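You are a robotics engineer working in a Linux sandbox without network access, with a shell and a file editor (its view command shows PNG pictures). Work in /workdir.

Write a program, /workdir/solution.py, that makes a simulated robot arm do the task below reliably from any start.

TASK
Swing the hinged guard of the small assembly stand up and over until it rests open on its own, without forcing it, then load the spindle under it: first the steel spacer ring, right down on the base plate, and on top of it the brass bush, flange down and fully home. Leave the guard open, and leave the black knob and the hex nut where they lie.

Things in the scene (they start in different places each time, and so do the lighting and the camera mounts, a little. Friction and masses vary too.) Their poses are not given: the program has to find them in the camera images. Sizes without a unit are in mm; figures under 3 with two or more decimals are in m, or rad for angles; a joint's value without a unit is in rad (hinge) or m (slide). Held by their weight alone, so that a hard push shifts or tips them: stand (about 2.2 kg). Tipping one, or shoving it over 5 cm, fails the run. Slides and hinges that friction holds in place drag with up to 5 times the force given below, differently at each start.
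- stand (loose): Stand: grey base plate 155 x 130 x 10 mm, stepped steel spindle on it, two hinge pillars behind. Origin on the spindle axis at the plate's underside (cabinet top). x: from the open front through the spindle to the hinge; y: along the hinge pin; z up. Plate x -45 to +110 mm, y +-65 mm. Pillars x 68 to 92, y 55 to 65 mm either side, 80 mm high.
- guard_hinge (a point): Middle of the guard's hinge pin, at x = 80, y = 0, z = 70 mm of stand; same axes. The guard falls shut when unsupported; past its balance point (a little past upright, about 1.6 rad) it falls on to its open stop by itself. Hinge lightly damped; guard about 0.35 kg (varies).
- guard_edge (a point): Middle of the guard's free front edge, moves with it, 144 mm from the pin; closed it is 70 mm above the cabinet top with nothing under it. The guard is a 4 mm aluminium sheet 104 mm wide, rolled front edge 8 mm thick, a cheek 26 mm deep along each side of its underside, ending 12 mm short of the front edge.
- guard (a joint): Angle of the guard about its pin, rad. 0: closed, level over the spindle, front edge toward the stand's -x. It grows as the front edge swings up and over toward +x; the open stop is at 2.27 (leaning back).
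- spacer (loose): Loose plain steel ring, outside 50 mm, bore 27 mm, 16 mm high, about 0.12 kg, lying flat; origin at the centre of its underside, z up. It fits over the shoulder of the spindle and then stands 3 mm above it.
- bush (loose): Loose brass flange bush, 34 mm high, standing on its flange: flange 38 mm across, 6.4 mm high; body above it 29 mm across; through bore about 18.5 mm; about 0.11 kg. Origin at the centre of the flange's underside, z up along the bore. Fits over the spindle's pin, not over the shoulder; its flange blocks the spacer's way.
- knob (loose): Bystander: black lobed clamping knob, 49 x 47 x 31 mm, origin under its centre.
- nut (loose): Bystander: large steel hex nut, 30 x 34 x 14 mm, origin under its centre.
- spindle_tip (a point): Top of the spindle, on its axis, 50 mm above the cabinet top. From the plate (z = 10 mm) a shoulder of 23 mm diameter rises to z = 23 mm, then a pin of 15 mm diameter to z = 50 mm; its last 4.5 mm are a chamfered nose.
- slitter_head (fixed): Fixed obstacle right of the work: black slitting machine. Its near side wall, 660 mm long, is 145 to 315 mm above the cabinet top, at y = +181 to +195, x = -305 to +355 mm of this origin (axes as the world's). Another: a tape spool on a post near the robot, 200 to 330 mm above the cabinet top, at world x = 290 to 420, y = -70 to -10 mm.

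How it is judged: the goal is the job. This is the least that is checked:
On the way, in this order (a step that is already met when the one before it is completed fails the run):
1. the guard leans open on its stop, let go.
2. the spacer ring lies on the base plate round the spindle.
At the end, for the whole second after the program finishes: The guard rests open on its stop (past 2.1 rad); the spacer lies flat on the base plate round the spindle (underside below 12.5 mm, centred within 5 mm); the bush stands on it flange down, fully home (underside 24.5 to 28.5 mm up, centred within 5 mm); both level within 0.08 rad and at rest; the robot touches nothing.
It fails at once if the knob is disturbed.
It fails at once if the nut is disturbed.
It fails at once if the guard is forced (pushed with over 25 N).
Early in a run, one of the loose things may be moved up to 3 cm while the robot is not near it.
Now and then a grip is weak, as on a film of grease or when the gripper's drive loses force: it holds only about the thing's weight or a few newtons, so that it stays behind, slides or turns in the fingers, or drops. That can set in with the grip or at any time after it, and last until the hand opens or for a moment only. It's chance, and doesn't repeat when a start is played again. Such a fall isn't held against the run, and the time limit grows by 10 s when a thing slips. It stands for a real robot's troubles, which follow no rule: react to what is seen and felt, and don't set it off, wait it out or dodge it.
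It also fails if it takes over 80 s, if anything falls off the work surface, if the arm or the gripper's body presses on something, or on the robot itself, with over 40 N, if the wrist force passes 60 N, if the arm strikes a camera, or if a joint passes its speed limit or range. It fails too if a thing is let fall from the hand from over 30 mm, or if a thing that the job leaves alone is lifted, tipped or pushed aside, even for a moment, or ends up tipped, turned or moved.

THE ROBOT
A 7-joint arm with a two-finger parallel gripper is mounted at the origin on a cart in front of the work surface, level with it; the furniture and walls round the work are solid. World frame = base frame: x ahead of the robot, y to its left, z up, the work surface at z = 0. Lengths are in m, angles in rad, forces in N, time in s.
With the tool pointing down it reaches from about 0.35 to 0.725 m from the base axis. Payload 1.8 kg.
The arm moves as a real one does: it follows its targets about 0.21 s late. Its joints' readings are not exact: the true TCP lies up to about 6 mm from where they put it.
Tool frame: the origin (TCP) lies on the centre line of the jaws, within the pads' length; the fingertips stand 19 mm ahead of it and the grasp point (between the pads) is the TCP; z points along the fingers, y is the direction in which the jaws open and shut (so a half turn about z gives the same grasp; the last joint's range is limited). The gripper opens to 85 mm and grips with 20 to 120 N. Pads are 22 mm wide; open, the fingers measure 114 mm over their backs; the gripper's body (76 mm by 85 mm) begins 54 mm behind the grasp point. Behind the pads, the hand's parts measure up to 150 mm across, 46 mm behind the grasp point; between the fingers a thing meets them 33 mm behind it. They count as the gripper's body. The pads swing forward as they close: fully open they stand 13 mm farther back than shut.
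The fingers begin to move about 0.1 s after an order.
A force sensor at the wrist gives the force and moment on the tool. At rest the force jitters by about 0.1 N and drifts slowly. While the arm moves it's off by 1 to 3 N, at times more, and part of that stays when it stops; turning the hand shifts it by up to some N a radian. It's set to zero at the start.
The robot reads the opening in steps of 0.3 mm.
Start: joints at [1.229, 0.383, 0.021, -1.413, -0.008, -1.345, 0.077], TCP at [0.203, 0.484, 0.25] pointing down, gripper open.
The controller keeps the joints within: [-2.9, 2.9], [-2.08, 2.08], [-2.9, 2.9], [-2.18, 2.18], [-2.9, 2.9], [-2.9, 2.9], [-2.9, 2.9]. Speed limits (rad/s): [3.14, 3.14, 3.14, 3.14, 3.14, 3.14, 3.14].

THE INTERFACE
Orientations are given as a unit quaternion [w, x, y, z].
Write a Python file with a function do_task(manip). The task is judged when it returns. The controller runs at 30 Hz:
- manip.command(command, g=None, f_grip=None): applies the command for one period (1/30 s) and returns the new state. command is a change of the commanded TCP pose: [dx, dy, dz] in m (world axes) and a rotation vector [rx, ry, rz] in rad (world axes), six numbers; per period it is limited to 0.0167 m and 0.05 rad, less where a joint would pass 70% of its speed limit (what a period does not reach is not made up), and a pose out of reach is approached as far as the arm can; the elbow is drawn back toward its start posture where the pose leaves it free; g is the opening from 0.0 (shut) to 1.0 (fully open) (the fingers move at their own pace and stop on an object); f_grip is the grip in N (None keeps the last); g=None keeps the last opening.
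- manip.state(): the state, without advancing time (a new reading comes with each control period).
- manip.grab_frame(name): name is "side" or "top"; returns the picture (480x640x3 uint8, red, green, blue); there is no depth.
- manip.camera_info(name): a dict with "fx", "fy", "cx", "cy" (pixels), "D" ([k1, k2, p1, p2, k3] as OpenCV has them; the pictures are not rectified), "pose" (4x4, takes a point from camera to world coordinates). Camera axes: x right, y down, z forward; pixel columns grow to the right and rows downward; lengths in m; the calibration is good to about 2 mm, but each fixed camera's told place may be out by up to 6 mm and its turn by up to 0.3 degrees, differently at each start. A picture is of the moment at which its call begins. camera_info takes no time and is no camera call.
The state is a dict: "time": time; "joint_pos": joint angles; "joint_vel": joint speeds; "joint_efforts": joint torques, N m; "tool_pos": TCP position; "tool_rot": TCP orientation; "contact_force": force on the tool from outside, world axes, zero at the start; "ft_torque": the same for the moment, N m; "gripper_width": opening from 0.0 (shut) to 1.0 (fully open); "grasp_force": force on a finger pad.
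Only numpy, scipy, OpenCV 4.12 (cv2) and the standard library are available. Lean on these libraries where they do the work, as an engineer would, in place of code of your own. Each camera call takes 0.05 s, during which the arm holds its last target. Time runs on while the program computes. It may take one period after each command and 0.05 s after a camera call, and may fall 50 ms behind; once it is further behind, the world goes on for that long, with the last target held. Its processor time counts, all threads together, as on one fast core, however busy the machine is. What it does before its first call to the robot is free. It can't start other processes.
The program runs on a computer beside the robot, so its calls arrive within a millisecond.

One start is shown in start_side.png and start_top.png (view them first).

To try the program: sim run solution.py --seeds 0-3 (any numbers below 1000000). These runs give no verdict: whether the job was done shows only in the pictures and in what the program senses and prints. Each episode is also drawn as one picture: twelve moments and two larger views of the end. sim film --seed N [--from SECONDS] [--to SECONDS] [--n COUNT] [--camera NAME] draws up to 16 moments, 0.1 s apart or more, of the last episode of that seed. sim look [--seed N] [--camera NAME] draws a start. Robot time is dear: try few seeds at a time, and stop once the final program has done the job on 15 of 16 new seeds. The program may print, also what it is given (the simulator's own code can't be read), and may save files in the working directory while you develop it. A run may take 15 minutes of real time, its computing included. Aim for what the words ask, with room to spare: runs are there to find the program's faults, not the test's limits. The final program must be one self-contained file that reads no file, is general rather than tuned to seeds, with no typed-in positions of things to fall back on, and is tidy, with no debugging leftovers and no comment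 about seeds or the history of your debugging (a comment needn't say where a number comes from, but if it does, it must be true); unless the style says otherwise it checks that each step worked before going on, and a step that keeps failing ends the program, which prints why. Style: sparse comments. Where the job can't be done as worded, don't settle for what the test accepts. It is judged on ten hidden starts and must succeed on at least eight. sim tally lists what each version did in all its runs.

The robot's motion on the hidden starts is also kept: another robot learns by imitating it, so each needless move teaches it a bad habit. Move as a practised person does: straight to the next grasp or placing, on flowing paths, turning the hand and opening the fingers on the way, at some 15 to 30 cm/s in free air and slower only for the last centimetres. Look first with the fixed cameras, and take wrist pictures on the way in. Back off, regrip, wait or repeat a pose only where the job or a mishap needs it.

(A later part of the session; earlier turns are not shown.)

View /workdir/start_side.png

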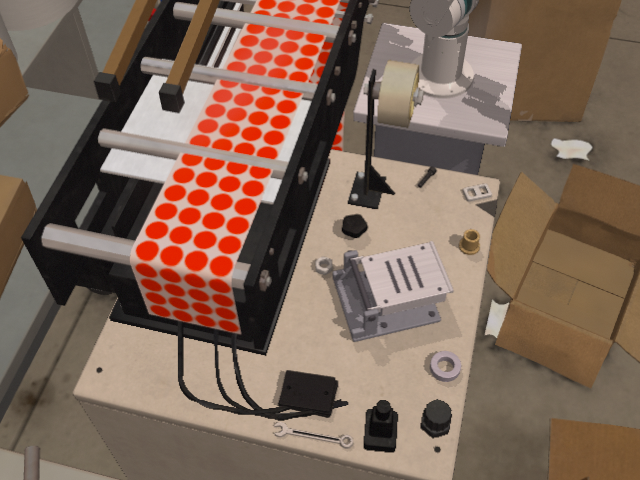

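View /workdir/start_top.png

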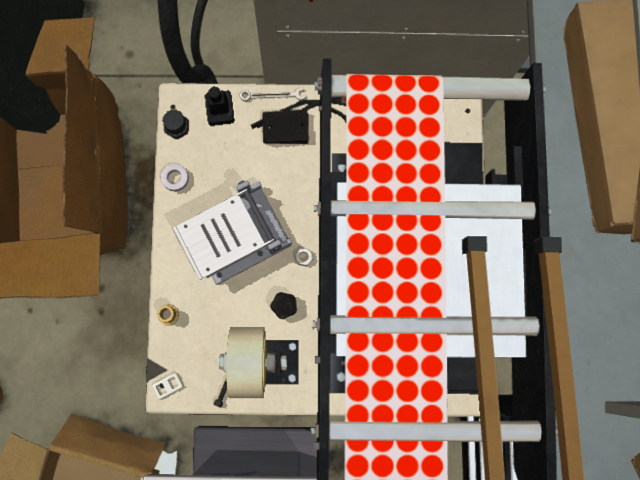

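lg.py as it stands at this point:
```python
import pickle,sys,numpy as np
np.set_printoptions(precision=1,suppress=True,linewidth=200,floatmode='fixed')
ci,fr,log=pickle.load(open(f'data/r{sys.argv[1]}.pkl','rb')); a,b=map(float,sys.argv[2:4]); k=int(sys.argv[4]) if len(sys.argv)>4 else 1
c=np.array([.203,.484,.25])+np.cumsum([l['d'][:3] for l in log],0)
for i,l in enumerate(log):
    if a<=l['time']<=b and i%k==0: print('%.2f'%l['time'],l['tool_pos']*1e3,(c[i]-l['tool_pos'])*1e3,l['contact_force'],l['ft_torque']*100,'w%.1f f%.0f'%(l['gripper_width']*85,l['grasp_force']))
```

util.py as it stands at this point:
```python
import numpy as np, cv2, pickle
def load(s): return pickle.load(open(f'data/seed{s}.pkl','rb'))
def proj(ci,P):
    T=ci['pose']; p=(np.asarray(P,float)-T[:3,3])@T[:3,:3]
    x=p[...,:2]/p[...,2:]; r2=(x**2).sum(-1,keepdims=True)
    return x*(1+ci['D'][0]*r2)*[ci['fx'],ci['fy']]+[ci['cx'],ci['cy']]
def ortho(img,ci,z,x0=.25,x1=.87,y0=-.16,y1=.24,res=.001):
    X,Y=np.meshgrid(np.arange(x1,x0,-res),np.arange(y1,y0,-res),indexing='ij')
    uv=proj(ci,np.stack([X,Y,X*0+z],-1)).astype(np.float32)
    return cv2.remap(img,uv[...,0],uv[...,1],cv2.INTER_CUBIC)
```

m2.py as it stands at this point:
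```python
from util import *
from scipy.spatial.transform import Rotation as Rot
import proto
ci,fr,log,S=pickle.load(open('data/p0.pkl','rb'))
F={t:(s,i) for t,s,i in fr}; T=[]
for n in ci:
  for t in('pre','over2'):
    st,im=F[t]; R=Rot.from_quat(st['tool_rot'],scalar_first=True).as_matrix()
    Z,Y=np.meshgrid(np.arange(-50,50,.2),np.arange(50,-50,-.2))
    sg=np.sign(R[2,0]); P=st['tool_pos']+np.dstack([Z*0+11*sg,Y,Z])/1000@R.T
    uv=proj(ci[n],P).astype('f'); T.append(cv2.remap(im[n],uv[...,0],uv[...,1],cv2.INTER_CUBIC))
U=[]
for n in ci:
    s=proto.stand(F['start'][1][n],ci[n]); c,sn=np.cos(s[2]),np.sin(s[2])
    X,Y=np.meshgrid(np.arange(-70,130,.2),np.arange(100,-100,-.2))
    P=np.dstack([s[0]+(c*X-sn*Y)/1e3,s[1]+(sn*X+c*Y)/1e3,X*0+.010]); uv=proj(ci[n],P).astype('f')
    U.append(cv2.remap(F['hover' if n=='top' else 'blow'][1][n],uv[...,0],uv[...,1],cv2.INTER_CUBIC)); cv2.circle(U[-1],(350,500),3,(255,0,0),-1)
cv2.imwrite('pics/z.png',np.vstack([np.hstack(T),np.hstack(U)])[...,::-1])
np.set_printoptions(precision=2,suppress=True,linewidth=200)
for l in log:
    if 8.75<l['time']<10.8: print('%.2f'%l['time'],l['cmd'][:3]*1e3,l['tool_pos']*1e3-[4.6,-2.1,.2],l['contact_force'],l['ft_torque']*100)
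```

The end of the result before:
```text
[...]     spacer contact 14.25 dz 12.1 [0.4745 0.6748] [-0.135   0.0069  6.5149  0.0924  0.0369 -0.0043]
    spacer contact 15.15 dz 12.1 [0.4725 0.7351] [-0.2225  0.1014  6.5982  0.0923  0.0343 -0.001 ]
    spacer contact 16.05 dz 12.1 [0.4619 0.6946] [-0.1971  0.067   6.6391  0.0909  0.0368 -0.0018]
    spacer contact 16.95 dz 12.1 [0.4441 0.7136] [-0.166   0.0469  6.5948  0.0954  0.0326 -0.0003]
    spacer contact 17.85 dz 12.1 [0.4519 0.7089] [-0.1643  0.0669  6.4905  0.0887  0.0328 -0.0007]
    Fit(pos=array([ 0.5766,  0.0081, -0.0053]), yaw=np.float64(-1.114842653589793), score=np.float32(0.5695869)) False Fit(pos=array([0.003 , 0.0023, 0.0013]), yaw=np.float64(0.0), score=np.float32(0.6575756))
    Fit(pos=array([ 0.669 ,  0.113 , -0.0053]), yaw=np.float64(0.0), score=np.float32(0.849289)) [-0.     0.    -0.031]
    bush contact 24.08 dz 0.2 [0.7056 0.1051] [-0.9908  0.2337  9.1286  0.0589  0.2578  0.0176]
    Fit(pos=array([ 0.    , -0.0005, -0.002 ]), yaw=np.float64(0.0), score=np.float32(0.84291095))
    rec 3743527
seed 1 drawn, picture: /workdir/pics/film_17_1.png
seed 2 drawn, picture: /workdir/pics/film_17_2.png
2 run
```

View /workdir/pics/film_17_2.png

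```bash
cd /workdir; python3 lg.py 3743527 2.2 9.5 3; python3 lg.py 3743527 9.5 12.6; python3 lg.py 3743527 18 24.6 3
cat > fv.py <<'E'
import pickle,sys,cv2,numpy as np
from util import proj
T=[]
for k in sys.argv[1:]:
    ci,fr,log=pickle.load(open(f'data/r{k}.pkl','rb'))
    for cam in('side','top'):
        row=[]
        for n,st,im in fr[2:]:
            if n!=cam: continue
            u,v=proj(ci[n],[.59,.04,.03]); z=1.7
            o=cv2.warpAffine(im,np.array([[z,0,200-z*u],[0,z,200-z*v]]),(400,400),flags=cv2.INTER_CUBIC)[...,::-1].copy(); cv2.putText(o,'%.1f'%st['time'],(5,20),0,.7,(0,255,0),2); row.append(o)
        T+=[row[i:i+6] for i in range(0,len(row),6)]
w=max(map(len,T)); cv2.imwrite('pics/z.png',np.vstack([np.hstack(r+[r[0]*0]*(w-len(r))) for r in T]))
E
python3 fv.py 3880808 3743527
```

View /workdir/pics/z.png

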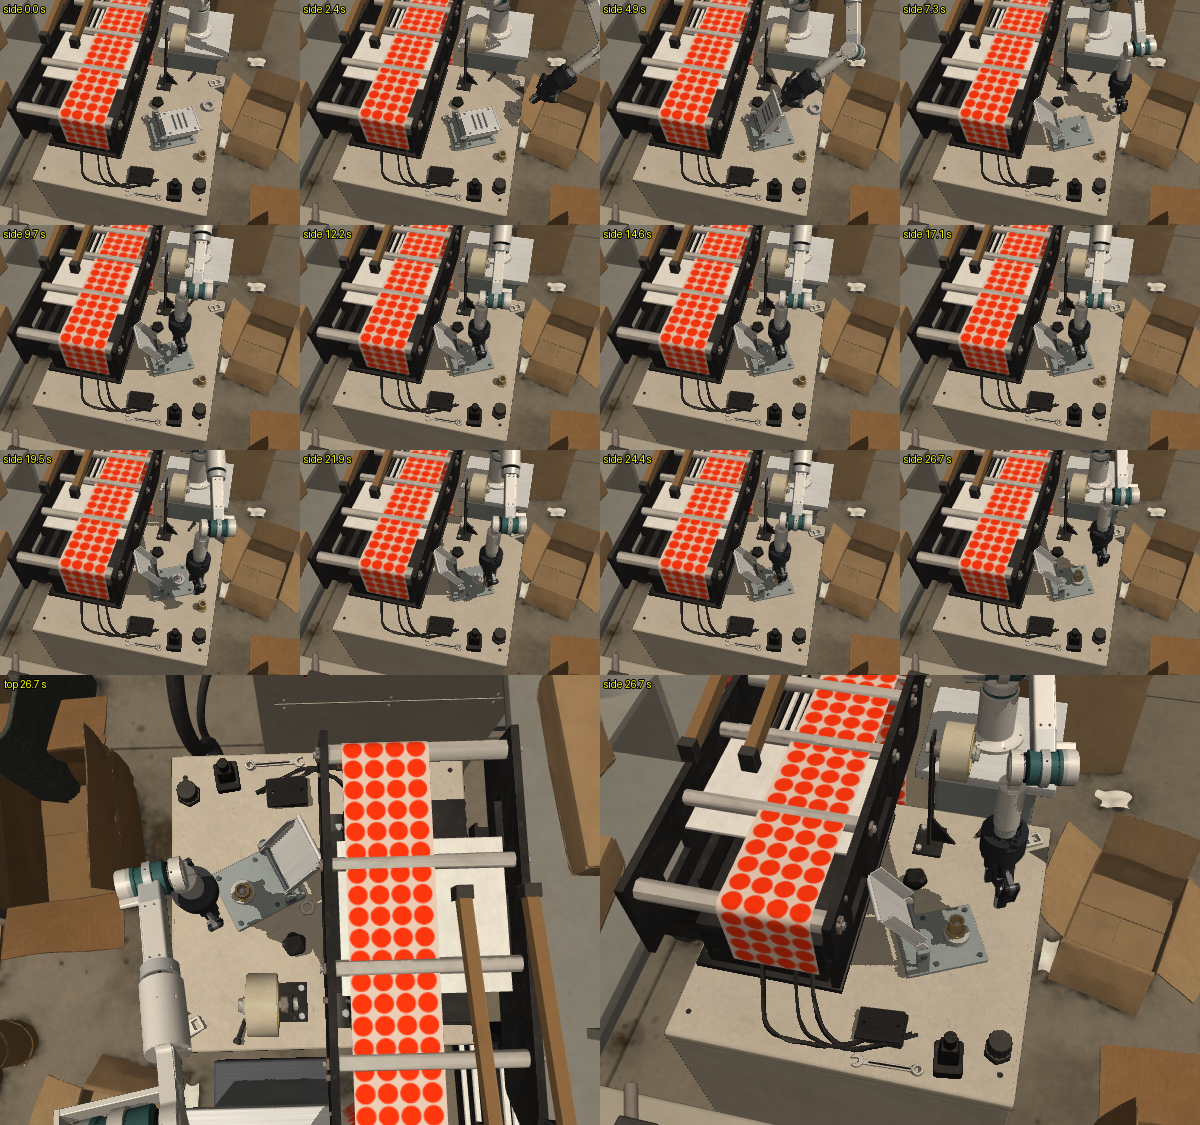

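```text
2.25 [457.6 222.9 149.7] [ 37.0 -44.1 -14.7] [-1.2 -0.4  0.3] [36.4 11.6  1.1] w0.0 f0
2.35 [475.6 204.1 142.4] [ 35.1 -42.6 -14.5] [0.2 1.7 0.2] [38.7 13.6  0.6] w0.0 f0
2.45 [493.1 185.6 135.3] [ 26.5 -35.0 -14.7] [-0.6  0.3 -0.3] [39.0 16.2  1.5] w0.0 f0
2.55 [507.3 168.8 128.0] [ 15.5 -24.2 -14.9] [-0.7 -0.1  0.6] [41.0 16.8  2.3] w0.0 f0
2.65 [516.0 157.7 121.1] [  9.4 -18.7 -15.4] [ 0.2  0.8 -0.6] [39.6 18.1  1.9] w0.0 f0
2.75 [521.2 150.0 113.6] [  6.9 -16.6 -15.5] [-0.1  1.5 -1.2] [41.1 19.7  1.0] w0.0 f0
2.95 [527.3 136.3  99.9] [ 3.4 -8.2 -9.0] [-0.2 -0.0  0.1] [41.7 21.3  0.7] w0.0 f0
3.05 [529.2 132.5  95.5] [ 3.1 -8.1 -9.3] [-0.0 -0.2  0.3] [42.6 20.9  0.5] w0.0 f0
3.15 [530.7 128.9  90.8] [ 2.0 -8.1 -8.3] [0.6 0.4 0.4] [42.6 20.5  1.1] w0.0 f0
3.25 [531.9 125.2  86.8] [  1.0 -11.3 -10.6] [-0.3  0.5  0.2] [42.1 19.8  0.4] w0.0 f0
3.35 [532.5 120.6  81.9] [  0.7 -14.3 -12.8] [ 0.7 -0.0  0.7] [41.8 20.8  1.5] w0.0 f0
3.45 [532.6 115.2  75.7] [  1.5 -16.2 -13.7] [-0.4  1.2  0.2] [42.1 21.2  1.3] w0.0 f0
3.55 [533.1 109.1  68.8] [  3.4 -16.7 -13.8] [ 0.4  1.5 -0.1] [45.5 21.6  2.3] w0.0 f0
3.65 [534.8 100.7  62.3] [  4.6 -14.5 -13.7] [ 0.0 -0.5 -0.0] [40.3 21.2  0.1] w0.0 f0
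3.75 [537.0  93.5  55.5] [  5.1 -12.9  -8.2] [-0.5  0.8  0.5] [42.8 20.9  0.8] w0.0 f0
3.85 [539.3  86.8  50.6] [ 4.5 -9.8  6.2] [-0.5  0.7  0.6] [44.9 21.5  1.0] w0.0 f0
3.95 [541.9  80.2  51.6] [ 3.2 -5.8 22.5] [1.3 0.6 0.2] [40.4 16.6  3.7] w0.0 f0
4.05 [541.4  77.0  56.9] [ 5.6 -6.6 35.4] [ 1.6  1.5 -4.8] [95.9 38.7  8.6] w0.0 f1
4.15 [541.7  76.4  71.8] [  8.2 -12.1  38.0] [-2.4  4.5 -2.1] [110.2  47.9   6.2] w0.0 f2
4.25 [543.0  74.1  87.5] [ 10.8 -17.9  38.7] [-2.1  5.2 -1.7] [108.9  57.8  -4.2] w-0.0 f2
4.35 [546.3  68.6 104.4] [ 12.2 -22.4  36.9] [-3.2  4.9 -2.0] [100.6  52.2  -3.4] w-0.0 f2
4.45 [550.8  60.2 121.1] [ 12.8 -24.6  33.0] [-2.1  5.6 -0.6] [92.1 46.3 -0.8] w-0.0 f2
4.55 [555.8  50.6 136.1] [ 13.0 -25.8  28.2] [-2.3  5.2 -0.3] [85.6 42.5 -0.6] w-0.0 f2
4.65 [561.2  39.7 149.2] [ 13.1 -26.4  23.5] [-1.2  3.0  1.1] [76.9 33.9  4.4] w-0.0 f1
4.75 [566.7  28.1 160.0] [ 13.6 -27.3  19.5] [-0.2  3.1  0.3] [71.6 29.6  6.3] w0.0 f1
4.85 [572.0  16.4 168.7] [ 14.6 -28.9  15.6] [-0.6  4.9 -0.2] [76.3 25.4 12.0] w0.0 f1
4.95 [578.2   3.4 175.8] [ 14.9 -29.5  11.3] [-1.3  3.6  0.1] [65.5 27.1  6.0] w0.0 f1
5.05 [585.5 -11.6 182.2] [ 14.2 -28.3   5.7] [-2.1  2.9  0.8] [51.9 24.5  1.2] w-0.0 f1
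5.15 [592.7 -26.4 186.1] [ 13.4 -26.9   0.8] [-0.9  1.2  0.2] [53.2 17.6  9.0] w0.0 f1
5.25 [598.9 -39.7 187.8] [ 11.1 -21.8  -2.1] [ 0.9  2.5 -0.3] [67.2 22.6 12.6] w0.0 f1
5.35 [604.4 -52.6 188.1] [  6.3 -10.4  -2.7] [ 0.2  1.4 -1.0] [55.4 20.8  7.5] w0.0 f0
5.45 [607.7 -62.2 187.6] [ 2.4 -0.1 -2.5] [ 0.0  0.5 -0.3] [48.7 18.4  6.0] w0.0 f0
5.55 [608.7 -66.0 187.2] [-5.8 11.3 -5.6] [-0.2  0.4 -0.1] [41.2 19.3  0.9] w8.2 f0
5.65 [607.5 -63.2 184.6] [-20.3  25.3 -10.7] [ 0.3 -0.1 -0.8] [35.8 16.6  1.7] w23.2 f0
5.75 [601.1 -51.7 180.1] [-31.6  32.5 -14.9] [ 1.7 -0.1  0.5] [37.5 13.3  5.1] w38.2 f0
5.85 [587.4 -36.9 172.8] [-35.5  36.4 -16.2] [-0.7 -0.8  0.3] [35.7 17.4  0.3] w52.8 f0
5.95 [571.8 -20.2 165.0] [-37.5  38.5 -17.1] [-0.8  0.0 -0.9] [32.6 16.1  0.2] w67.3 f0
6.05 [554.9  -2.2 156.6] [-38.3  39.2 -17.3] [-1.8  1.1  2.2] [28.4 14.7  0.8] w71.9 f0
6.15 [537.7  16.3 148.1] [-38.7  39.5 -17.4] [-0.5  2.2 -0.2] [24.7 12.2  1.0] w71.9 f0
6.25 [520.3  34.9 139.5] [-39.0  39.6 -17.5] [-0.6 -1.1  0.8] [20.7  9.6  0.7] w71.9 f0
6.40 [493.5  62.8 126.5] [-29.7  30.3 -13.1] [-1.3 -0.1 -1.1] [16.0  8.7 -0.4] w71.9 f0
6.55 [473.6  82.8 117.8] [-23.3  24.7 -11.0] [ 1.3  0.5 -0.6] [9.0 4.2 1.0] w71.9 f0
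6.65 [463.8  93.1 112.9] [-17.7  19.4  -9.9] [-0.6 -0.6 -2.0] [ 6.9  3.8 -0.3] w71.9 f0
6.75 [455.2 101.7 108.2] [ -9.2  14.5 -15.0] [1.0 1.1 0.1] [4.5 4.3 0.3] w71.9 f0
6.85 [451.4 108.2 103.3] [ -5.5  13.8 -26.0] [0.2 0.4 1.6] [1.9 4.6 0.6] w71.9 f0
6.95 [449.5 113.7  92.3] [ -3.6  14.3 -31.6] [0.2 0.5 0.6] [1.3 2.2 1.0] w71.9 f0
7.05 [448.8 118.4  77.9] [ -3.1  14.9 -32.8] [0.1 1.2 0.2] [0.4 0.6 0.5] w71.9 f0
7.15 [448.4 124.9  62.5] [ -2.6  10.9 -29.0] [1.6 0.4 0.8] [2.3 1.6 0.2] w71.9 f0
7.25 [447.7 130.9  48.4] [ -2.0   5.1 -23.5] [-0.3  0.0  0.5] [1.7 0.6 1.1] w71.9 f0
7.35 [446.8 135.8  36.7] [ -1.0   0.2 -19.3] [-1.2  1.3 -0.2] [3.4 2.0 0.6] w71.9 f0
7.45 [446.6 135.9  27.0] [ -0.9   0.1 -13.0] [ 0.3 -0.3 -0.0] [-1.6  0.5  0.5] w71.9 f0
7.55 [446.3 135.4  20.1] [-0.6  0.6 -6.3] [0.5 0.2 0.0] [-0.1  0.1  0.5] w71.9 f0
7.65 [446.2 135.2  16.6] [-0.5  0.8 -2.8] [-0.1 -0.0 -0.1] [0.1 0.7 0.2] w71.9 f0
7.75 [446.2 135.3  15.2] [-0.4  0.7 -1.4] [-0.0  0.3 -0.5] [-0.5  1.0 -0.1] w71.9 f0
7.85 [446.0 135.7  14.5] [-0.2  0.3 -0.8] [-0.2  0.2 -0.2] [0.3 0.1 0.9] w63.9 f0
7.95 [445.5 135.7  14.3] [ 0.2  0.3 -0.5] [-1.5 -0.3  0.9] [-9.2 19.1 -0.7] w49.2 f0
8.05 [446.6 135.9  14.9] [-0.9  0.1 -1.1] [0.5 0.4 8.0] [-8.3  2.6  1.7] w46.7 f76
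8.15 [446.6 135.9  14.9] [-0.8  0.1 -1.1] [0.8 0.5 6.4] [2.2 4.0 1.4] w46.7 f75
8.25 [446.6 135.9  14.9] [-0.8  0.1  0.5] [0.5 0.6 6.1] [-1.7  3.8  0.0] w46.7 f75
8.35 [446.5 135.9  14.9] [-0.2 -0.6  9.2] [0.7 0.6 5.7] [-2.5  3.4  0.2] w46.7 f75
8.45 [443.3 135.9  15.3] [10.4 -7.7 20.8] [ 0.9 -0.4 -3.6] [ 4.3  1.9 -0.1] w46.7 f74
8.55 [443.7 135.4  22.9] [ 26.0 -22.8  22.6] [ 0.3  3.1 -2.5] [20.7  5.8  0.4] w46.7 f75
8.65 [455.3 126.3  33.7] [ 32.3 -31.2  20.6] [ 0.3 -0.1 -1.4] [-0.8  0.9  0.4] w46.7 f75
8.75 [469.3 113.4  43.4] [ 36.3 -35.9  19.8] [ 0.8  1.2 -3.5] [6.0 6.7 0.6] w46.7 f75
8.85 [487.6  95.8  54.6] [ 35.9 -35.8  17.4] [-0.8 -0.2 -0.9] [-1.7 -1.7  0.8] w46.7 f75
8.95 [505.0  78.6  63.7] [ 34.8 -34.5  14.7] [-1.4  0.1 -2.1] [0.1 0.9 1.3] w46.7 f75
9.05 [522.3  61.6  71.7] [ 29.9 -29.6   7.9] [ 0.0 -0.6 -0.6] [-1.1 -0.7  0.5] w46.7 f75
9.15 [538.6  45.0  76.9] [ 24.4 -23.5   1.6] [ 1.5 -1.0 -1.9] [-0.3  0.0  1.2] w46.7 f75
9.25 [551.5  30.0  78.9] [ 21.1 -17.9  -1.5] [ 0.8  0.4 -1.4] [-8.1 -0.9  0.2] w46.7 f75
9.35 [562.0  20.8  78.5] [ 14.9 -13.0  -1.6] [ 1.2  1.1 -0.6] [ 1.9 -0.8  0.6] w46.7 f75
9.45 [570.2  11.3  78.2] [ 7.2 -3.8 -1.3] [ 1.0 -0.3 -1.3] [-8.1 -4.2  0.6] w46.7 f75
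9.52 [573.2   9.0  77.8] [ 4.1 -1.4 -0.9] [ 0.0 -0.8 -1.9] [-5.3 -2.2  0.1] w46.7 f75
9.55 [574.1   8.8  77.6] [ 3.2 -1.3 -0.7] [ 0.6  0.2 -1.9] [-1.9 -0.6  0.7] w46.7 f75
9.58 [574.9   8.8  77.5] [ 2.5 -1.3 -0.6] [ 0.5  0.1 -1.9] [-0.6 -0.8  0.6] w46.7 f75
9.62 [575.4   8.8  77.3] [ 1.9 -1.3 -0.4] [ 0.0  0.4 -1.9] [ 0.3 -1.0  0.7] w46.7 f75
9.65 [575.9   8.7  77.3] [ 1.4 -1.2 -0.4] [ 0.5  0.0 -1.3] [ 0.1 -0.8  1.0] w46.7 f75
9.68 [576.2   8.5  77.3] [ 1.1 -1.0 -1.4] [ 0.5  0.2 -1.5] [-0.6 -0.1  0.7] w46.7 f75
9.72 [576.5   8.3  77.3] [ 0.8 -0.8 -2.4] [ 0.5  0.2 -1.1] [-1.3 -0.5  0.4] w46.7 f75
9.75 [576.7   8.2  77.2] [ 0.6 -0.7 -3.3] [ 0.2  0.2 -1.3] [-1.3  0.1  0.8] w46.7 f75
9.78 [576.8   8.2  77.0] [ 0.5 -0.7 -4.1] [-0.0  0.2 -1.4] [-0.4 -0.6  0.9] w46.7 f75
9.82 [576.8   8.2  76.6] [ 0.5 -0.7 -4.8] [-0.1  0.2 -2.0] [-1.2 -0.6  0.1] w46.7 f75
9.85 [576.6   8.2  76.1] [ 0.7 -0.7 -5.2] [ 0.0  0.5 -1.6] [0.5 1.3 0.5] w46.7 f75
9.88 [576.5   8.2  75.5] [ 0.8 -0.7 -5.6] [ 0.0  0.6 -1.9] [0.1 1.2 0.4] w46.7 f75
9.92 [576.6   8.1  74.9] [ 0.7 -0.6 -6.0] [-0.3 -0.1 -1.6] [-0.3  1.7  0.2] w46.7 f75
9.95 [576.7   8.1  74.3] [ 0.6 -0.6 -6.4] [-0.1  0.2 -1.8] [-1.0  1.2  1.8] w46.7 f75
9.98 [577.0   8.1  73.6] [ 0.3 -0.6 -6.7] [-0.3  0.3 -1.3] [-0.1  1.6  0.9] w46.7 f75
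10.02 [577.4   8.1  72.9] [-0.1 -0.6 -7.0] [-0.6  0.7 -1.0] [-0.6  2.8  0.9] w46.7 f75
10.05 [578.0   8.1  72.2] [-0.7 -0.6 -7.3] [ 0.1  0.4 -0.8] [-0.2  0.9  0.5] w46.7 f75
10.08 [578.6   8.0  71.5] [-1.3 -0.5 -7.6] [ 0.2  0.3 -1.2] [0.4 0.2 0.9] w46.7 f75
10.12 [579.1   8.0  70.5] [-1.8 -0.5 -7.7] [ 0.4 -0.1 -1.8] [-0.6 -0.7  0.1] w46.7 f75
10.15 [579.3   8.1  69.4] [-2.0 -0.6 -7.5] [ 0.1  0.3 -1.8] [-0.3 -0.8  0.1] w46.7 f75
10.18 [579.3   8.1  68.2] [-2.0 -0.6 -7.4] [-0.2 -0.2 -1.7] [-0.4 -0.9  0.7] w46.7 f75
10.22 [579.0   8.2  67.0] [-1.7 -0.7 -7.2] [ 0.1  0.2 -1.3] [0.5 1.0 0.8] w46.7 f75
10.25 [578.7   8.2  65.8] [-1.4 -0.7 -7.0] [ 0.0 -0.5 -1.5] [0.4 1.4 0.4] w46.7 f75
10.28 [578.4   8.2  64.7] [-1.1 -0.6 -6.8] [ 0.2  0.3 -1.6] [-0.3  1.5  0.6] w46.7 f75
10.32 [578.1   8.0  63.6] [-0.8 -0.5 -6.7] [ 0.3  0.2 -2.2] [-0.2  1.0  0.5] w46.7 f75
10.35 [577.9   8.0  62.5] [-0.6 -0.5 -6.7] [-0.1  0.3 -1.7] [-0.9  1.5  1.1] w46.7 f75
10.38 [577.7   8.0  61.4] [-0.4 -0.5 -6.6] [-0.3  0.7 -1.3] [-0.3  1.1  0.7] w46.7 f75
10.42 [577.6   8.0  60.4] [-0.3 -0.5 -6.5] [-0.4  0.3 -1.3] [-0.6  0.7  0.1] w46.7 f75
10.45 [577.5   8.1  59.3] [-0.2 -0.6 -6.4] [-0.0  0.5 -1.6] [0.4 1.2 0.6] w46.7 f75
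10.48 [577.5   8.1  58.3] [-0.2 -0.6 -6.4] [-0.4  0.4 -1.8] [0.3 1.3 0.6] w46.7 f75
10.52 [577.5   8.0  57.3] [-0.2 -0.5 -6.4] [ 0.3  0.7 -1.8] [-0.5  1.0  1.0] w46.7 f75
10.55 [577.4   7.9  56.2] [-0.1 -0.4 -6.4] [ 0.3  0.6 -1.8] [-0.8 -0.1  0.3] w46.7 f75
10.58 [577.4   8.0  55.2] [-0.1 -0.5 -6.3] [ 0.5  0.1 -1.7] [-0.5  1.6  0.1] w46.7 f75
10.62 [577.4   8.1  54.2] [-0.1 -0.6 -6.3] [ 0.4  0.5 -1.8] [0.5 0.5 0.6] w46.7 f75
10.65 [577.3   8.1  53.2] [-0.0 -0.6 -6.3] [ 0.6  0.7 -2.0] [0.0 1.1 1.1] w46.7 f75
10.68 [577.3   8.1  52.1] [-0.0 -0.6 -6.3] [ 0.2  0.8 -1.9] [-0.1  0.2  0.3] w46.7 f75
10.72 [577.3   8.0  51.1] [ 0.0 -0.5 -6.2] [ 0.4  1.1 -1.5] [-0.2  0.7  0.1] w46.7 f75
10.75 [577.3   8.0  50.1] [-0.0 -0.5 -6.3] [ 0.4  0.6 -1.8] [-0.4  1.2  0.6] w46.7 f75
10.78 [577.3   8.1  49.1] [-0.0 -0.6 -6.2] [-0.0  0.3 -1.4] [-1.8  1.5  0.1] w46.7 f75
10.82 [577.3   8.1  48.1] [ 0.0 -0.6 -6.2] [ 0.2 -0.1 -1.3] [0.5 0.3 1.0] w46.7 f75
10.85 [577.3   8.2  47.1] [ 0.0 -0.7 -6.2] [-0.1  0.0 -1.4] [ 1.1 -0.1  0.4] w46.7 f75
10.88 [577.3   8.1  46.1] [ 0.1 -0.6 -6.2] [-0.5 -0.0 -1.3] [-0.4  0.3 -0.3] w46.7 f75
10.92 [577.3   8.1  45.1] [ 0.0 -0.6 -6.2] [-0.0  0.2 -0.9] [-0.5  0.7  1.6] w46.7 f75
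10.95 [577.3   8.0  44.1] [ 0.0 -0.5 -6.2] [ 0.2  0.0 -1.3] [-0.4  0.4  0.1] w46.7 f75
10.98 [577.3   8.1  43.1] [ 0.0 -0.6 -6.2] [ 0.3  0.6 -1.5] [-0.3  0.4  0.7] w46.7 f75
11.02 [577.3   8.1  42.1] [ 0.0 -0.6 -6.2] [-0.2  0.4 -1.3] [ 0.7  0.6 -0.3] w46.7 f75
11.05 [577.3   8.1  41.0] [ 0.1 -0.6 -6.2] [ 0.0  0.7 -1.0] [-0.3  0.3  0.5] w46.7 f75
11.08 [577.3   8.2  40.0] [ 0.0 -0.7 -6.2] [-0.1  0.3 -1.1] [0.4 0.8 0.8] w46.7 f75
11.12 [577.3   8.1  39.0] [ 0.0 -0.6 -6.2] [-0.7  0.7 -1.3] [-0.1 -0.1  1.0] w46.7 f75
11.15 [577.3   8.1  38.1] [ 0.0 -0.6 -6.2] [-0.1  0.7 -1.7] [-1.2  0.1  0.4] w46.7 f75
11.18 [577.3   8.1  37.1] [ 0.0 -0.6 -6.2] [0.0 0.4 2.2] [7.3 0.5 0.8] w46.7 f75
11.22 [577.3   8.1  37.0] [ 0.0 -0.6 -7.1] [-0.4  1.0  4.3] [16.5  5.4  1.0] w46.7 f75
11.25 [577.4   8.1  36.8] [-0.1 -0.6 -0.3] [-2.4  0.9  8.3] [23.6 40.6  3.5] w46.7 f75
11.28 [577.7   8.1  36.6] [-0.4 -0.6 -0.1] [-2.7  1.2 11.6] [26.5 51.5  3.9] w46.7 f76
11.32 [577.8   8.1  36.6] [-0.5 -0.6 -0.1] [-2.4  0.5 10.7] [17.4 47.5  3.2] w46.7 f76
11.35 [577.9   8.1  36.7] [-0.6 -0.6 -0.2] [-2.2 -0.0 10.2] [10.9 46.7  3.6] w46.7 f76
11.38 [577.9   8.2  36.7] [-0.6 -0.7 -0.2] [-2.0 -0.4  9.8] [ 5.8 46.0  3.3] w46.7 f76
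11.42 [577.9   8.3  36.7] [-0.6 -0.8 -0.2] [-1.8 -0.0 10.0] [ 4.5 45.1  3.1] w46.7 f76
11.45 [577.9   8.2  36.7] [-0.6 -0.7 -0.2] [-1.7 -0.1  9.8] [10.1 38.6  2.3] w46.7 f76
11.48 [577.9   8.2  36.7] [-0.6 -0.7 -0.2] [-1.2  0.3  9.8] [14.1 29.7  2.2] w46.7 f76
11.52 [577.9   8.1  36.7] [-0.6 -0.6 -0.2] [-0.8  0.3  9.6] [18.5 23.4  1.5] w46.7 f76
11.55 [577.8   8.1  36.7] [-0.5 -0.6 -0.2] [-0.6  0.5  9.8] [19.1 19.1  0.7] w46.7 f76
11.58 [577.8   8.2  36.7] [-0.5 -0.7 -0.2] [-0.2  0.3  9.2] [17.5 16.0  1.6] w46.7 f76
11.62 [577.8   8.1  36.7] [-0.5 -0.6 -0.1] [-0.2  0.5  9.3] [15.4 14.1  1.4] w46.7 f76
11.65 [577.8   8.2  36.7] [-0.5 -0.7  0.1] [-0.4  0.2  9.5] [15.6 10.9  0.3] w46.7 f76
11.68 [577.8   8.1  36.7] [-0.5 -0.6  0.5] [-0.2  0.2  9.1] [15.7  8.5  0.8] w46.7 f76
11.72 [577.8   8.2  36.7] [-0.5 -0.7  1.0] [0.1 0.4 9.3] [16.6  5.5  0.4] w46.7 f76
11.75 [577.8   8.2  36.7] [-0.5 -0.7  1.5] [0.3 0.4 9.2] [15.5  2.5 -0.1] w46.7 f76
11.78 [577.8   8.2  36.8] [-0.5 -0.7  2.0] [0.4 0.4 9.2] [16.2  1.6  0.0] w46.7 f76
11.82 [577.8   8.2  36.7] [-0.5 -0.7  2.4] [0.3 0.3 9.2] [16.2  1.5 -0.6] w46.7 f76
11.85 [577.8   8.2  36.8] [-0.5 -0.7  2.6] [0.4 0.2 8.4] [13.5  1.8 -0.0] w46.7 f76
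11.88 [577.8   8.2  36.8] [-0.5 -0.7  2.7] [0.3 0.1 7.4] [11.5  1.3  0.1] w46.7 f76
11.92 [577.8   8.2  36.9] [-0.5 -0.7  2.6] [0.1 0.4 6.9] [ 9.9  0.2 -0.4] w46.7 f76
11.95 [577.8   8.2  36.9] [-0.5 -0.7  2.6] [0.3 0.1 6.4] [ 7.3 -0.6  0.2] w46.7 f75
11.98 [577.8   8.2  37.0] [-0.5 -0.7  2.5] [0.3 0.2 5.7] [6.6 0.3 0.9] w46.7 f75
12.02 [577.8   8.2  37.0] [-0.5 -0.7  1.5] [0.2 0.2 5.2] [6.0 0.6 0.5] w46.7 f75
12.05 [577.8   8.2  37.0] [-0.5 -0.7  0.5] [0.4 0.1 5.2] [6.9 0.4 0.5] w46.7 f75
12.08 [577.8   8.2  37.0] [-0.5 -0.7 -0.5] [0.3 0.2 5.3] [8.0 1.5 0.7] w46.7 f75
12.12 [577.7   8.2  37.0] [-0.4 -0.7 -1.5] [0.4 0.3 5.1] [ 8.5  0.3 -0.6] w46.7 f75
12.15 [577.7   8.2  37.0] [-0.4 -0.7 -0.5] [0.4 0.4 5.4] [ 8.7  0.9 -0.4] w46.7 f75
12.18 [577.7   8.2  37.0] [-0.4 -0.7 -0.5] [0.2 0.3 5.3] [8.5 3.7 0.3] w46.7 f75
12.22 [577.8   8.2  37.0] [-0.5 -0.7 -0.5] [0.3 0.2 5.4] [8.4 3.6 0.3] w46.7 f75
12.25 [577.8   8.2  37.0] [-0.5 -0.7 -0.5] [0.3 0.3 5.2] [ 8.3  3.2 -0.5] w46.7 f75
12.28 [577.7   8.2  37.0] [-0.4 -0.7 -0.5] [0.2 0.2 5.2] [8.6 3.7 0.8] w46.7 f75
12.32 [577.8   8.2  37.0] [-0.5 -0.7 -0.5] [-0.0  0.2  5.3] [ 8.2  3.8 -0.2] w46.7 f75
12.35 [577.8   8.2  37.0] [-0.5 -0.7 -0.5] [0.4 0.1 5.2] [9.0 3.3 0.2] w46.7 f75
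12.38 [577.8   8.2  37.0] [-0.5 -0.7 -0.5] [0.1 0.1 5.2] [7.9 3.4 0.4] w46.7 f75
12.42 [577.8   8.2  37.0] [-0.5 -0.7 -0.5] [0.3 0.3 5.2] [8.4 3.4 0.5] w46.7 f75
12.45 [577.8   8.2  37.0] [-0.5 -0.7 -0.5] [0.2 0.2 5.1] [8.0 3.1 0.5] w46.7 f75
12.48 [577.8   8.2  37.0] [-0.5 -0.7 -0.5] [0.2 0.2 5.2] [8.4 3.7 0.6] w46.7 f75
12.52 [577.8   8.2  37.0] [-0.5 -0.7 -0.4] [0.2 0.2 5.2] [8.9 3.2 0.6] w46.7 f75
12.55 [577.8   8.2  37.0] [-0.5 -0.7 -0.2] [0.2 0.0 5.1] [ 8.5  3.8 -0.2] w46.7 f75
12.58 [577.8   8.2  37.0] [-0.5 -0.7  0.2] [0.2 0.1 5.2] [8.3 3.3 0.6] w46.7 f75
18.05 [577.8   8.2  37.0] [-0.4 -0.7  1.3] [0.2 0.4 5.3] [8.4 3.2 0.0] w46.7 f75
18.15 [577.8   8.2  37.0] [-0.5 -0.7  2.4] [0.0 0.3 5.1] [8.7 3.2 0.3] w46.7 f75
18.25 [577.8   8.2  37.0] [-0.5 -0.7  2.5] [0.3 0.4 5.4] [9.1 0.4 0.5] w46.7 f75
18.35 [577.7   8.2  37.0] [-0.4 -0.7  2.5] [0.4 0.3 5.1] [8.5 0.3 0.2] w46.7 f75
18.45 [576.4   8.9  36.2] [ 0.9 -1.4  3.3] [ 0.2  1.6 -0.8] [3.7 1.2 0.5] w54.9 f0
18.55 [575.4   8.8  36.7] [ 1.9 -1.3  2.8] [ 0.1  1.5 -1.1] [2.3 0.1 0.4] w69.3 f0
18.65 [575.8   8.6  37.5] [ 1.5 -1.1  4.3] [0.3 0.4 0.3] [-0.7  0.4 -0.0] w71.9 f0
18.75 [575.6   8.5  38.8] [ 1.7 -0.9 15.3] [ 0.4  0.6 -0.3] [-0.2 -0.2  0.5] w71.9 f0
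18.85 [575.0   8.1  44.4] [ 2.4 -0.2 29.5] [ 0.9  0.9 -1.3] [0.1 0.9 0.9] w71.9 f0
18.95 [575.9   7.3  58.1] [ 5.8  5.4 32.1] [ 0.4  1.3 -0.9] [-0.8  0.9  0.8] w68.6 f0
19.05 [578.0   7.1  74.6] [18.1 21.1 21.9] [-1.7  0.4 -0.3] [-0.9  4.9  0.3] w54.1 f0
19.15 [585.8   8.8  88.0] [29.2 39.6 10.5] [-0.1 -2.3 -0.1] [-16.3   4.5   0.6] w51.0 f0
19.25 [600.5  22.6  97.9] [33.4 46.1  2.5] [-0.3 -2.5  1.0] [-11.0  -0.2   0.7] w51.0 f0
19.35 [616.8  44.8 101.6] [36.0 44.2  0.6] [-1.0 -0.0 -0.2] [0.0 2.8 0.6] w51.0 f0
19.55 [648.4  83.3 105.6] [21.3 23.8 -1.7] [ 1.1  1.8 -0.8] [ 8.4 -2.0  1.3] w51.0 f0
19.65 [658.2  91.5 107.3] [19.0 23.7 -3.3] [ 0.5 -0.7  0.2] [-3.7  4.5  0.9] w51.0 f0
19.75 [669.8 101.8 107.8] [  6.9  13.8 -11.1] [-0.6  0.7  0.7] [0.0 0.0 0.4] w51.0 f0
19.85 [674.9 109.8 105.4] [ -0.9   4.9 -25.1] [ 0.1 -0.2  0.6] [ 2.4 -4.5  0.3] w51.0 f0
19.95 [674.9 113.7  96.1] [ -3.8  -0.0 -33.8] [ 0.5  1.3 -0.6] [3.9 2.2 0.5] w51.0 f0
20.05 [676.2 113.9  81.8] [ -6.8  -0.8 -33.7] [-0.0  0.7  1.2] [1.9 0.2 0.3] w51.0 f0
20.15 [673.5 113.1  66.0] [ -4.5  -0.1 -27.4] [ 0.8  0.2 -0.8] [-1.5  0.6  0.6] w51.0 f0
20.25 [671.3 112.6  52.8] [ -2.3   0.4 -22.2] [ 0.8  0.5 -0.3] [-1.2 -0.2  1.5] w51.0 f0
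20.35 [670.3 112.5  41.8] [ -1.3   0.5 -16.1] [ 0.4 -0.5 -0.3] [-0.1  1.4  0.2] w51.0 f0
20.45 [669.5 112.8  33.4] [-0.5  0.2 -8.6] [0.0 0.4 0.2] [0.3 0.8 0.6] w51.0 f0
20.55 [669.1 113.2  28.5] [-0.1 -0.2 -3.8] [ 0.0  0.4 -0.5] [0.3 1.4 0.5] w51.0 f0
20.65 [669.1 113.3  26.6] [-0.1 -0.3 -1.8] [-0.0  0.8 -0.0] [0.6 0.6 0.4] w51.0 f0
20.75 [669.1 113.3  25.8] [-0.1 -0.3 -1.1] [-0.0  0.6  0.0] [-0.1  0.4  0.8] w47.4 f0
20.85 [669.0 113.3  25.5] [-0.0 -0.3 -0.7] [-0.0  0.3 -0.0] [0.4 0.5 0.4] w32.7 f0
20.95 [669.6 113.2  25.7] [-0.6 -0.2 -1.0] [0.4 0.3 2.4] [2.6 1.1 0.5] w26.8 f71
21.05 [669.6 113.3  25.8] [-0.6 -0.3 -1.0] [0.2 0.8 2.4] [0.3 0.3 0.2] w26.8 f71
21.15 [669.6 113.3  25.7] [-0.6 -0.3 -0.4] [0.1 0.5 2.3] [ 0.9  1.2 -0.0] w26.8 f71
21.25 [669.6 113.2  25.7] [-0.7 -0.4  5.6] [0.2 0.6 2.5] [0.7 2.3 1.0] w26.8 f71
21.35 [669.5 113.3  25.7] [-4.5 -4.8 18.5] [1.1 0.8 1.8] [  3.5 -12.5   0.3] w26.8 f71
21.45 [664.7 113.8  29.1] [-11.9 -19.3  28.4] [-1.0  1.0 -2.4] [ 7.8  3.5 -0.2] w26.8 f71
21.55 [659.9 110.2  42.1] [-23.2 -34.0  28.3] [ 0.5  2.2 -1.6] [16.6  0.2  0.5] w26.8 f71
21.65 [649.1  95.1  55.7] [-28.4 -37.0  27.0] [-1.1  1.0 -0.4] [ 2.3 -1.2  0.9] w26.8 f71
21.75 [635.6  77.5  68.9] [-28.6 -34.8  20.9] [-0.3 -1.0 -0.3] [ 0.5 -0.3  1.8] w26.8 f71
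21.85 [621.6  60.0  79.9] [-25.1 -29.4  10.2] [ 1.0 -1.5 -0.7] [-1.8  0.3 -0.1] w26.8 f71
21.95 [607.9  43.5  85.9] [-21.3 -24.0   3.1] [ 0.1 -1.1 -0.5] [-1.5  0.5  0.7] w26.8 f71
22.05 [596.4  28.4  87.7] [-17.4 -17.5   0.3] [ 0.9 -1.5  0.5] [-9.7  0.1  0.4] w26.8 f71
22.15 [586.4  19.2  87.6] [ -9.7 -11.0   0.2] [-0.7  0.1  0.8] [-0.8  2.2  0.7] w26.8 f71
22.25 [580.5  11.4  87.5] [-3.8 -3.3  0.2] [-0.7 -1.4 -1.1] [-6.7  2.5  0.7] w26.8 f71
22.35 [577.8   9.4  87.6] [-1.2 -1.3  0.2] [-0.0  0.3 -1.1] [-2.0  0.8  0.2] w26.8 f71
22.45 [576.9   9.3  87.6] [-0.3 -1.1 -2.8] [-0.2  0.3 -0.9] [-0.6  1.1  0.1] w26.8 f71
22.55 [576.7   8.8  86.8] [-0.0 -0.7 -5.0] [ 0.2  0.1 -1.4] [-1.6  0.8  0.4] w26.8 f71
22.65 [576.8   8.7  85.9] [-0.2 -0.6 -7.1] [-0.1  0.2 -0.9] [-0.3  0.4  0.8] w26.8 f71
22.75 [577.3   8.4  84.5] [-0.6 -0.2 -8.8] [-0.3  0.2 -0.6] [-0.4 -0.6  0.7] w26.8 f71
22.85 [577.0   8.2  81.0] [-0.3 -0.1 -8.2] [-0.3  0.5 -1.4] [-0.8  1.2  0.7] w26.8 f71
22.95 [576.8   8.1  77.3] [-0.2  0.0 -7.5] [-0.1  0.5 -1.7] [-0.3  0.6  0.3] w26.8 f71
23.05 [576.7   7.9  73.7] [-0.0  0.2 -6.9] [-0.5  0.4 -1.5] [ 0.3 -0.3  0.8] w26.8 f71
23.15 [576.6   7.8  70.3] [ 0.0  0.3 -6.6] [-0.2 -0.0 -0.3] [ 1.4 -1.2 -0.3] w26.8 f71
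23.25 [576.8   8.0  67.2] [-0.2  0.1 -6.4] [ 0.3  0.6 -1.0] [3.9 0.4 0.3] w26.8 f71
23.35 [576.6   8.2  64.0] [-0.0 -0.1 -6.3] [ 0.3  0.6 -0.6] [ 1.4 -0.1  0.7] w26.8 f71
23.45 [576.6   8.4  61.0] [ 0.0 -0.2 -6.3] [ 0.1  0.3 -0.4] [0.7 0.5 0.0] w26.8 f71
23.55 [576.6   8.2  58.0] [ 0.0 -0.1 -6.3] [ 0.3  0.1 -1.0] [-0.4  0.2 -0.1] w26.8 f71
23.65 [576.6   8.3  55.0] [ 0.1 -0.2 -6.2] [ 0.6  0.6 -0.9] [-0.1  0.5  0.9] w26.8 f71
23.75 [576.6   8.3  52.0] [ 0.0 -0.2 -6.3] [0.6 1.4 6.2] [10.6 -0.4  0.5] w26.8 f72
23.85 [577.3   8.2  52.0] [-0.6 -0.1 -0.4] [-1.3  0.0  9.4] [ 4.5 41.8  1.7] w26.8 f72
23.95 [577.3   8.3  52.0] [-0.7 -0.2 -0.5] [-1.2 -0.1  8.0] [-3.5 29.0  1.7] w26.8 f72
24.05 [577.3   8.3  52.0] [-0.7 -0.1 -0.4] [-0.8  0.6  8.4] [ 7.5 27.3  2.2] w26.8 f72
24.15 [577.3   8.3  52.0] [-0.7 -0.2 -0.5] [-0.3  0.5  7.8] [ 3.7 15.6  1.2] w26.8 f72
24.25 [577.1   9.6  50.8] [-0.4 -1.5  0.7] [ 0.2  0.7 -1.3] [5.3 0.2 0.9] w35.1 f0
24.35 [576.7   9.1  51.1] [-0.0 -1.0  0.5] [-0.5 -0.3 -0.1] [-0.5 -0.8  0.4] w49.5 f0
24.45 [576.4   8.7  51.3] [ 0.2 -0.6  2.6] [ 0.1 -0.3  0.5] [-3.6 -0.4  0.9] w51.0 f0
24.55 [575.8   8.8  51.4] [ 0.8 -0.7 15.4] [ 0.4 -0.1  0.8] [-2.1 -0.8  0.9] w51.0 f0
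```

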